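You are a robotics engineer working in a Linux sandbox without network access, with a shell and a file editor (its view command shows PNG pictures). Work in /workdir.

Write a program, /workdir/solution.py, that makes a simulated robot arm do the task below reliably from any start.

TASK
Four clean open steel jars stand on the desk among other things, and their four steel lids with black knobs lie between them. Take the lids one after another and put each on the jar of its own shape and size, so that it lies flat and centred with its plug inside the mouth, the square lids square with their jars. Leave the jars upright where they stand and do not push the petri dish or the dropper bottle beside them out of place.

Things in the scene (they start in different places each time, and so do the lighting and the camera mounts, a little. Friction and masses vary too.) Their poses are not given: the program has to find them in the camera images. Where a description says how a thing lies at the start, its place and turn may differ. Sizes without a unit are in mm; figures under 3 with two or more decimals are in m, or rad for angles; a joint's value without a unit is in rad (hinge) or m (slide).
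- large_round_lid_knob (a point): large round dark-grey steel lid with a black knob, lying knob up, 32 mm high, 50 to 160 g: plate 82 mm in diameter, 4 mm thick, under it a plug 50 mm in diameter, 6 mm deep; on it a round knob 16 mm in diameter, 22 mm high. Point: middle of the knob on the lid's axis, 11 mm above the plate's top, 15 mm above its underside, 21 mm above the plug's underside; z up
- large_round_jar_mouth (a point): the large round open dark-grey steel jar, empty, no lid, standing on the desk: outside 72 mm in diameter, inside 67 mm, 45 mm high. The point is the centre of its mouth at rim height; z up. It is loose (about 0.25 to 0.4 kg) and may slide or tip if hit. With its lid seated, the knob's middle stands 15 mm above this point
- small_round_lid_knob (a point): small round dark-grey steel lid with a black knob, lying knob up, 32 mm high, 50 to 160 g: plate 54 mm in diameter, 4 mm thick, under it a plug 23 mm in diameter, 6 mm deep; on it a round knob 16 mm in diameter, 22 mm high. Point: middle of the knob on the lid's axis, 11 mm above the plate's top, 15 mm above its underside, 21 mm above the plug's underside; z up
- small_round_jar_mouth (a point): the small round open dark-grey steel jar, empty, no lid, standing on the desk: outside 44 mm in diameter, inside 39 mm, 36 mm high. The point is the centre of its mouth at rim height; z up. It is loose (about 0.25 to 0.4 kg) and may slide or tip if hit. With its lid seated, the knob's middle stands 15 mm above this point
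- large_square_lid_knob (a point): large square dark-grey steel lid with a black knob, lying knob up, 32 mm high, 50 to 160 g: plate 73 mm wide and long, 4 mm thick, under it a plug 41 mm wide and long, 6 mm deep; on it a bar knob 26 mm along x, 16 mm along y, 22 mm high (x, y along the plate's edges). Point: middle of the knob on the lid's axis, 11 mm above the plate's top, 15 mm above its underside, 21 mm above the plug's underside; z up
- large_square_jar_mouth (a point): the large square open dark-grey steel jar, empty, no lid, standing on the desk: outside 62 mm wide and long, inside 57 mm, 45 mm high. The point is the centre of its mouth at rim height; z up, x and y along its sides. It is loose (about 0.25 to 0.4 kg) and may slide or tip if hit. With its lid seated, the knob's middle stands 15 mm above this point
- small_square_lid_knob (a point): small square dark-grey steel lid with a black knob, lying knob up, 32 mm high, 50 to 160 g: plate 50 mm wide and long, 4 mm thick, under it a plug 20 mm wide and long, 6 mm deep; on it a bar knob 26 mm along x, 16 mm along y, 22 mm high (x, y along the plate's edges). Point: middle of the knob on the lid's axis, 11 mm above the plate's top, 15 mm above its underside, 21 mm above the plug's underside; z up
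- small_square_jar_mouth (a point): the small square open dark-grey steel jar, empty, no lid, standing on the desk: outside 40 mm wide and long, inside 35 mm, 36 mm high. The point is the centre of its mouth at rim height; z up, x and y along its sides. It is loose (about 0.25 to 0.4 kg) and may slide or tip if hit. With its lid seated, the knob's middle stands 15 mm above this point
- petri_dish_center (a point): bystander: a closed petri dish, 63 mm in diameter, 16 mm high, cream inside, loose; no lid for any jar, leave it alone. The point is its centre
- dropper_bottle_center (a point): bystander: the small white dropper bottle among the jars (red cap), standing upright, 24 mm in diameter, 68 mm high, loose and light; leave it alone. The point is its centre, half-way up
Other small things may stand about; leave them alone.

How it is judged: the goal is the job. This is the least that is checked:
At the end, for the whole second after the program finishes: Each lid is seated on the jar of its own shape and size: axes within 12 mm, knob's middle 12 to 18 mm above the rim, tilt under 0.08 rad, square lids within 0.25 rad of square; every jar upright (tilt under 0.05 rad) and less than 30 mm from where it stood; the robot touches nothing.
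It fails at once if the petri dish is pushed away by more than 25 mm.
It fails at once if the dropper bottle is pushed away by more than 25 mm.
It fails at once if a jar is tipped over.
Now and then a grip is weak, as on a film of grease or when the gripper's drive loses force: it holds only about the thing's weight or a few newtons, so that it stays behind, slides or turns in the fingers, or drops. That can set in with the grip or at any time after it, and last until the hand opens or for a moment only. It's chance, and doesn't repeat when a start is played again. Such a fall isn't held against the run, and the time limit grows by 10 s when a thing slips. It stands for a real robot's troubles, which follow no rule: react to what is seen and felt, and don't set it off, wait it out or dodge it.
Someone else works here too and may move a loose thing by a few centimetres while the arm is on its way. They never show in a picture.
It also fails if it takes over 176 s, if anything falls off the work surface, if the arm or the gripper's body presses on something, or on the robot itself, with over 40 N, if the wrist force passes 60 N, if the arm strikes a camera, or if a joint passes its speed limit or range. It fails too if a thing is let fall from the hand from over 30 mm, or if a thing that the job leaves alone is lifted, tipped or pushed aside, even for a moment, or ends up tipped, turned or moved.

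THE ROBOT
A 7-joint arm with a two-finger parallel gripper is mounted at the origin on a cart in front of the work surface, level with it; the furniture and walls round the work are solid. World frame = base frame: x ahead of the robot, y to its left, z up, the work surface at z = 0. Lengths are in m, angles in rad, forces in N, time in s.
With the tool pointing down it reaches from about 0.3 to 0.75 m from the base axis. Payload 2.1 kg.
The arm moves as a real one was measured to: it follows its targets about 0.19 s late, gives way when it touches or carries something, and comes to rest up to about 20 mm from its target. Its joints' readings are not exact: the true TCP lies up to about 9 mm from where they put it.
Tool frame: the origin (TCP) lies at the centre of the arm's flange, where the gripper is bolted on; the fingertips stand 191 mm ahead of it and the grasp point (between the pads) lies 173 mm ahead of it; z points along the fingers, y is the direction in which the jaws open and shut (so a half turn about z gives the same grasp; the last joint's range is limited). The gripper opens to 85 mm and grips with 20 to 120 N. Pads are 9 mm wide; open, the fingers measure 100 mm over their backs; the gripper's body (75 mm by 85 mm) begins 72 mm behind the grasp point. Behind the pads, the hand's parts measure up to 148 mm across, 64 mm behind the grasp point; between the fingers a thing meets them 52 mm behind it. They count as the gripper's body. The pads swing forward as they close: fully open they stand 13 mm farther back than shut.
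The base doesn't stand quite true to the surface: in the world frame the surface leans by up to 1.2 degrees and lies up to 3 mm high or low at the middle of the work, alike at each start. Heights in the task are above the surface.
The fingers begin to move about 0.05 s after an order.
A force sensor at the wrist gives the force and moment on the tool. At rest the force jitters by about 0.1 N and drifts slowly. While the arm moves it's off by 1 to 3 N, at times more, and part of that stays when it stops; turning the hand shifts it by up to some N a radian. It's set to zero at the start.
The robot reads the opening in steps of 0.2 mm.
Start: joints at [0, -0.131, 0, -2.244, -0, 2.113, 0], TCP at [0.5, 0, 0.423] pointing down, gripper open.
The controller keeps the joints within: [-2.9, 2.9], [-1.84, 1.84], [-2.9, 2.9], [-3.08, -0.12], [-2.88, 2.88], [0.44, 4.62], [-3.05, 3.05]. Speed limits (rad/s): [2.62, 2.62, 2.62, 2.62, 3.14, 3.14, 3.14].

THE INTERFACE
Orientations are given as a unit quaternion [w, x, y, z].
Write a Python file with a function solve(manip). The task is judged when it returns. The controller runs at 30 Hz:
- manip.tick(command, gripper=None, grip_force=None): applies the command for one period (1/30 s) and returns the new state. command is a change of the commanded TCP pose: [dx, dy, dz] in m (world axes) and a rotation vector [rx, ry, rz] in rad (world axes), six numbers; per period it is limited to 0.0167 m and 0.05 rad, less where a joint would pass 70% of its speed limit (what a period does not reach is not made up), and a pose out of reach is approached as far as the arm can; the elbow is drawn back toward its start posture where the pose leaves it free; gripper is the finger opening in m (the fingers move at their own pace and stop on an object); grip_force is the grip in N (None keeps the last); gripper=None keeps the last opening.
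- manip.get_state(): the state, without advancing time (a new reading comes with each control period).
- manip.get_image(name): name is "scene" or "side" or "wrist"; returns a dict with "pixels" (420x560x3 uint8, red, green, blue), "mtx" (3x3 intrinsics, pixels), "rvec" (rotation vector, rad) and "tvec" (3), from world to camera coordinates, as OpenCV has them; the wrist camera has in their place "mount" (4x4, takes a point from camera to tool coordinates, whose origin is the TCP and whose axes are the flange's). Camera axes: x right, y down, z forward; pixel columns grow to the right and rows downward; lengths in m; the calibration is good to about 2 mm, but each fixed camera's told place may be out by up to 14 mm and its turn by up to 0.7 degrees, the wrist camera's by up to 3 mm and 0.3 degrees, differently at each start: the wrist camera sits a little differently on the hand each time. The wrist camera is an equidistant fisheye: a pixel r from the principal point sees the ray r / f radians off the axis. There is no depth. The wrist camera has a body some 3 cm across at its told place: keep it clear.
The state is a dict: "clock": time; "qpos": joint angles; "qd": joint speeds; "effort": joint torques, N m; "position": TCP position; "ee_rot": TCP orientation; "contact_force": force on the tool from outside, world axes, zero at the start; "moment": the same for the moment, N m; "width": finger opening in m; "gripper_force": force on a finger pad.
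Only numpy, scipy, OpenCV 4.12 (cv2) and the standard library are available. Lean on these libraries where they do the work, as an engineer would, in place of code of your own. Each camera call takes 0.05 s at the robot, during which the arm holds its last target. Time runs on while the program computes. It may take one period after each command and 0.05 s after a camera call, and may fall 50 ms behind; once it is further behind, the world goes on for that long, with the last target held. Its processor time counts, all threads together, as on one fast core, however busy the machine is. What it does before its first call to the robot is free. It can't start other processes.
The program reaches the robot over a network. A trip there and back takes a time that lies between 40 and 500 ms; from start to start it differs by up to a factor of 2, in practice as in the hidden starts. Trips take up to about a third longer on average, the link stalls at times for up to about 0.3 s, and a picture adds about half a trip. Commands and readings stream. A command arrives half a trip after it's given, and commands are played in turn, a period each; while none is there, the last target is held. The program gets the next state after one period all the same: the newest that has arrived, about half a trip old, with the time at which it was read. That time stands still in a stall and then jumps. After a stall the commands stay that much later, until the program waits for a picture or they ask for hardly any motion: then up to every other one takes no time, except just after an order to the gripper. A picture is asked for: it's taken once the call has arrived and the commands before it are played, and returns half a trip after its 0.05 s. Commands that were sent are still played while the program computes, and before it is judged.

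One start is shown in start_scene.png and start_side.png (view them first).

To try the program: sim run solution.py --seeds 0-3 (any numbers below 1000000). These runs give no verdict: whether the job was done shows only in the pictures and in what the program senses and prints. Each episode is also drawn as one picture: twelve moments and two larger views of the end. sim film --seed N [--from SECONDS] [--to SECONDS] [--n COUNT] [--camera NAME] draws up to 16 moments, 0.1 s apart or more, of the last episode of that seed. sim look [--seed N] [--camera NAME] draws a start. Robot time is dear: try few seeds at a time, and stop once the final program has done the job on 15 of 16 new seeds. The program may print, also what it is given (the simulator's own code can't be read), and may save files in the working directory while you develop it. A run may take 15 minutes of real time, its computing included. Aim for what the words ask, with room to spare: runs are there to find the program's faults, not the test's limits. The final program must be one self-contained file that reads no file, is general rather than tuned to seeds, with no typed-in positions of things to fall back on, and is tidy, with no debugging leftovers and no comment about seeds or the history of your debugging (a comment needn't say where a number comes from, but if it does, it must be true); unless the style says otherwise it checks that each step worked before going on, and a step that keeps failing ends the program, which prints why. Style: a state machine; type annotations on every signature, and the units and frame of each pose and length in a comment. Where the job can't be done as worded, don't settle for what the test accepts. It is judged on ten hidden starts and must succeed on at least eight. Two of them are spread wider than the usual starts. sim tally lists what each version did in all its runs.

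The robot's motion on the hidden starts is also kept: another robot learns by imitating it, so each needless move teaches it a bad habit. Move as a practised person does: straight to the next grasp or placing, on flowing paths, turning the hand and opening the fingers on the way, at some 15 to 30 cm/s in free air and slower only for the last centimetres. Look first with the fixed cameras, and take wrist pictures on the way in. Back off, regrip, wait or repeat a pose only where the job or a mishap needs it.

View /workdir/start_scene.png

View /workdir/start_side.png

```bash
cd /workdir; ls -la; sim --help; sim run --help; sim look --help; sim film --help; nproc; python3 -c "import cv2,scipy,numpy,sys;print(cv2.__version__,scipy.__version__,numpy.__version__,sys.version)"; pip list 2>/dev/null
```

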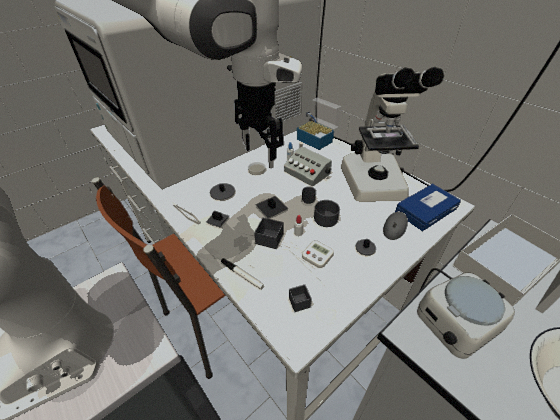

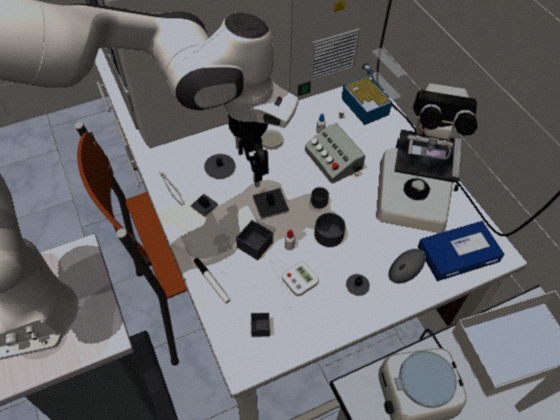

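```text
total 828
drwxr-xr-x  3 agent agent   4096 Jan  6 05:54 .
drwxr-xr-x 23 root  root    4096 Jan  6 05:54 ..
drwxr-xr-x  2 agent agent   4096 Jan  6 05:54 pics
-rw-r--r--  1 agent agent 416871 Jan  1  1970 start_scene.png
-rw-r--r--  1 agent agent 416507 Jan  1  1970 start_side.png
usage: sim [-h] {run,look,film,tally} ...

positional arguments:
  {run,look,film,tally}

options:
  -h, --help            show this help message and exit
usage: sim run [-h] [--seeds SEEDS] [--film] program

positional arguments:
  program

options:
  -h, --help     show this help message and exit
  --seeds SEEDS
  --film
usage: sim look [-h] [--seed SEED] [--camera CAMERA]

options:
  -h, --help       show this help message and exit
  --seed SEED
  --camera CAMERA
usage: sim film [-h] [--seed SEED] [--from START] [--to STOP] [--n N]
                [--camera CAMERA]

options:
  -h, --help       show this help message and exit
  --seed SEED
  --from START
  --to STOP
  --n N
  --camera CAMERA
4
4.12.0 1.16.1 2.3.5 3.13.15 (main, Aug  5 2026, 12:25:43) [GCC 15.3.0]
```

```bash
cd /workdir; cat > v.py <<'E'
import pickle,glob,cv2,numpy as np
rows=[]
for f in sorted(glob.glob('data/p_*.pkl')):
    d=pickle.load(open(f,'rb'))
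    rows.append(np.hstack([d[n]['pixels'][...,::-1] for n in ['scene','side','wrist']]))
    for n in ['scene','side']:
        R=cv2.Rodrigues(d[n]['rvec'])[0]; print(n,-R.T@d[n]['tvec'])
cv2.imwrite('v.png',np.vstack(rows))
E
python3 v.py; ls pics
```

View /workdir/v.png

View /workdir/pics/look_1.png

```text
scene [ 0.15965614 -0.5000619   0.61791201]
side [ 0.22165585 -0.69369613  1.15438572]
scene [ 0.14001219 -0.52071698  0.62312832]
side [ 0.2039068  -0.69817098  1.13023649]
look_1.png
look_2.png
```

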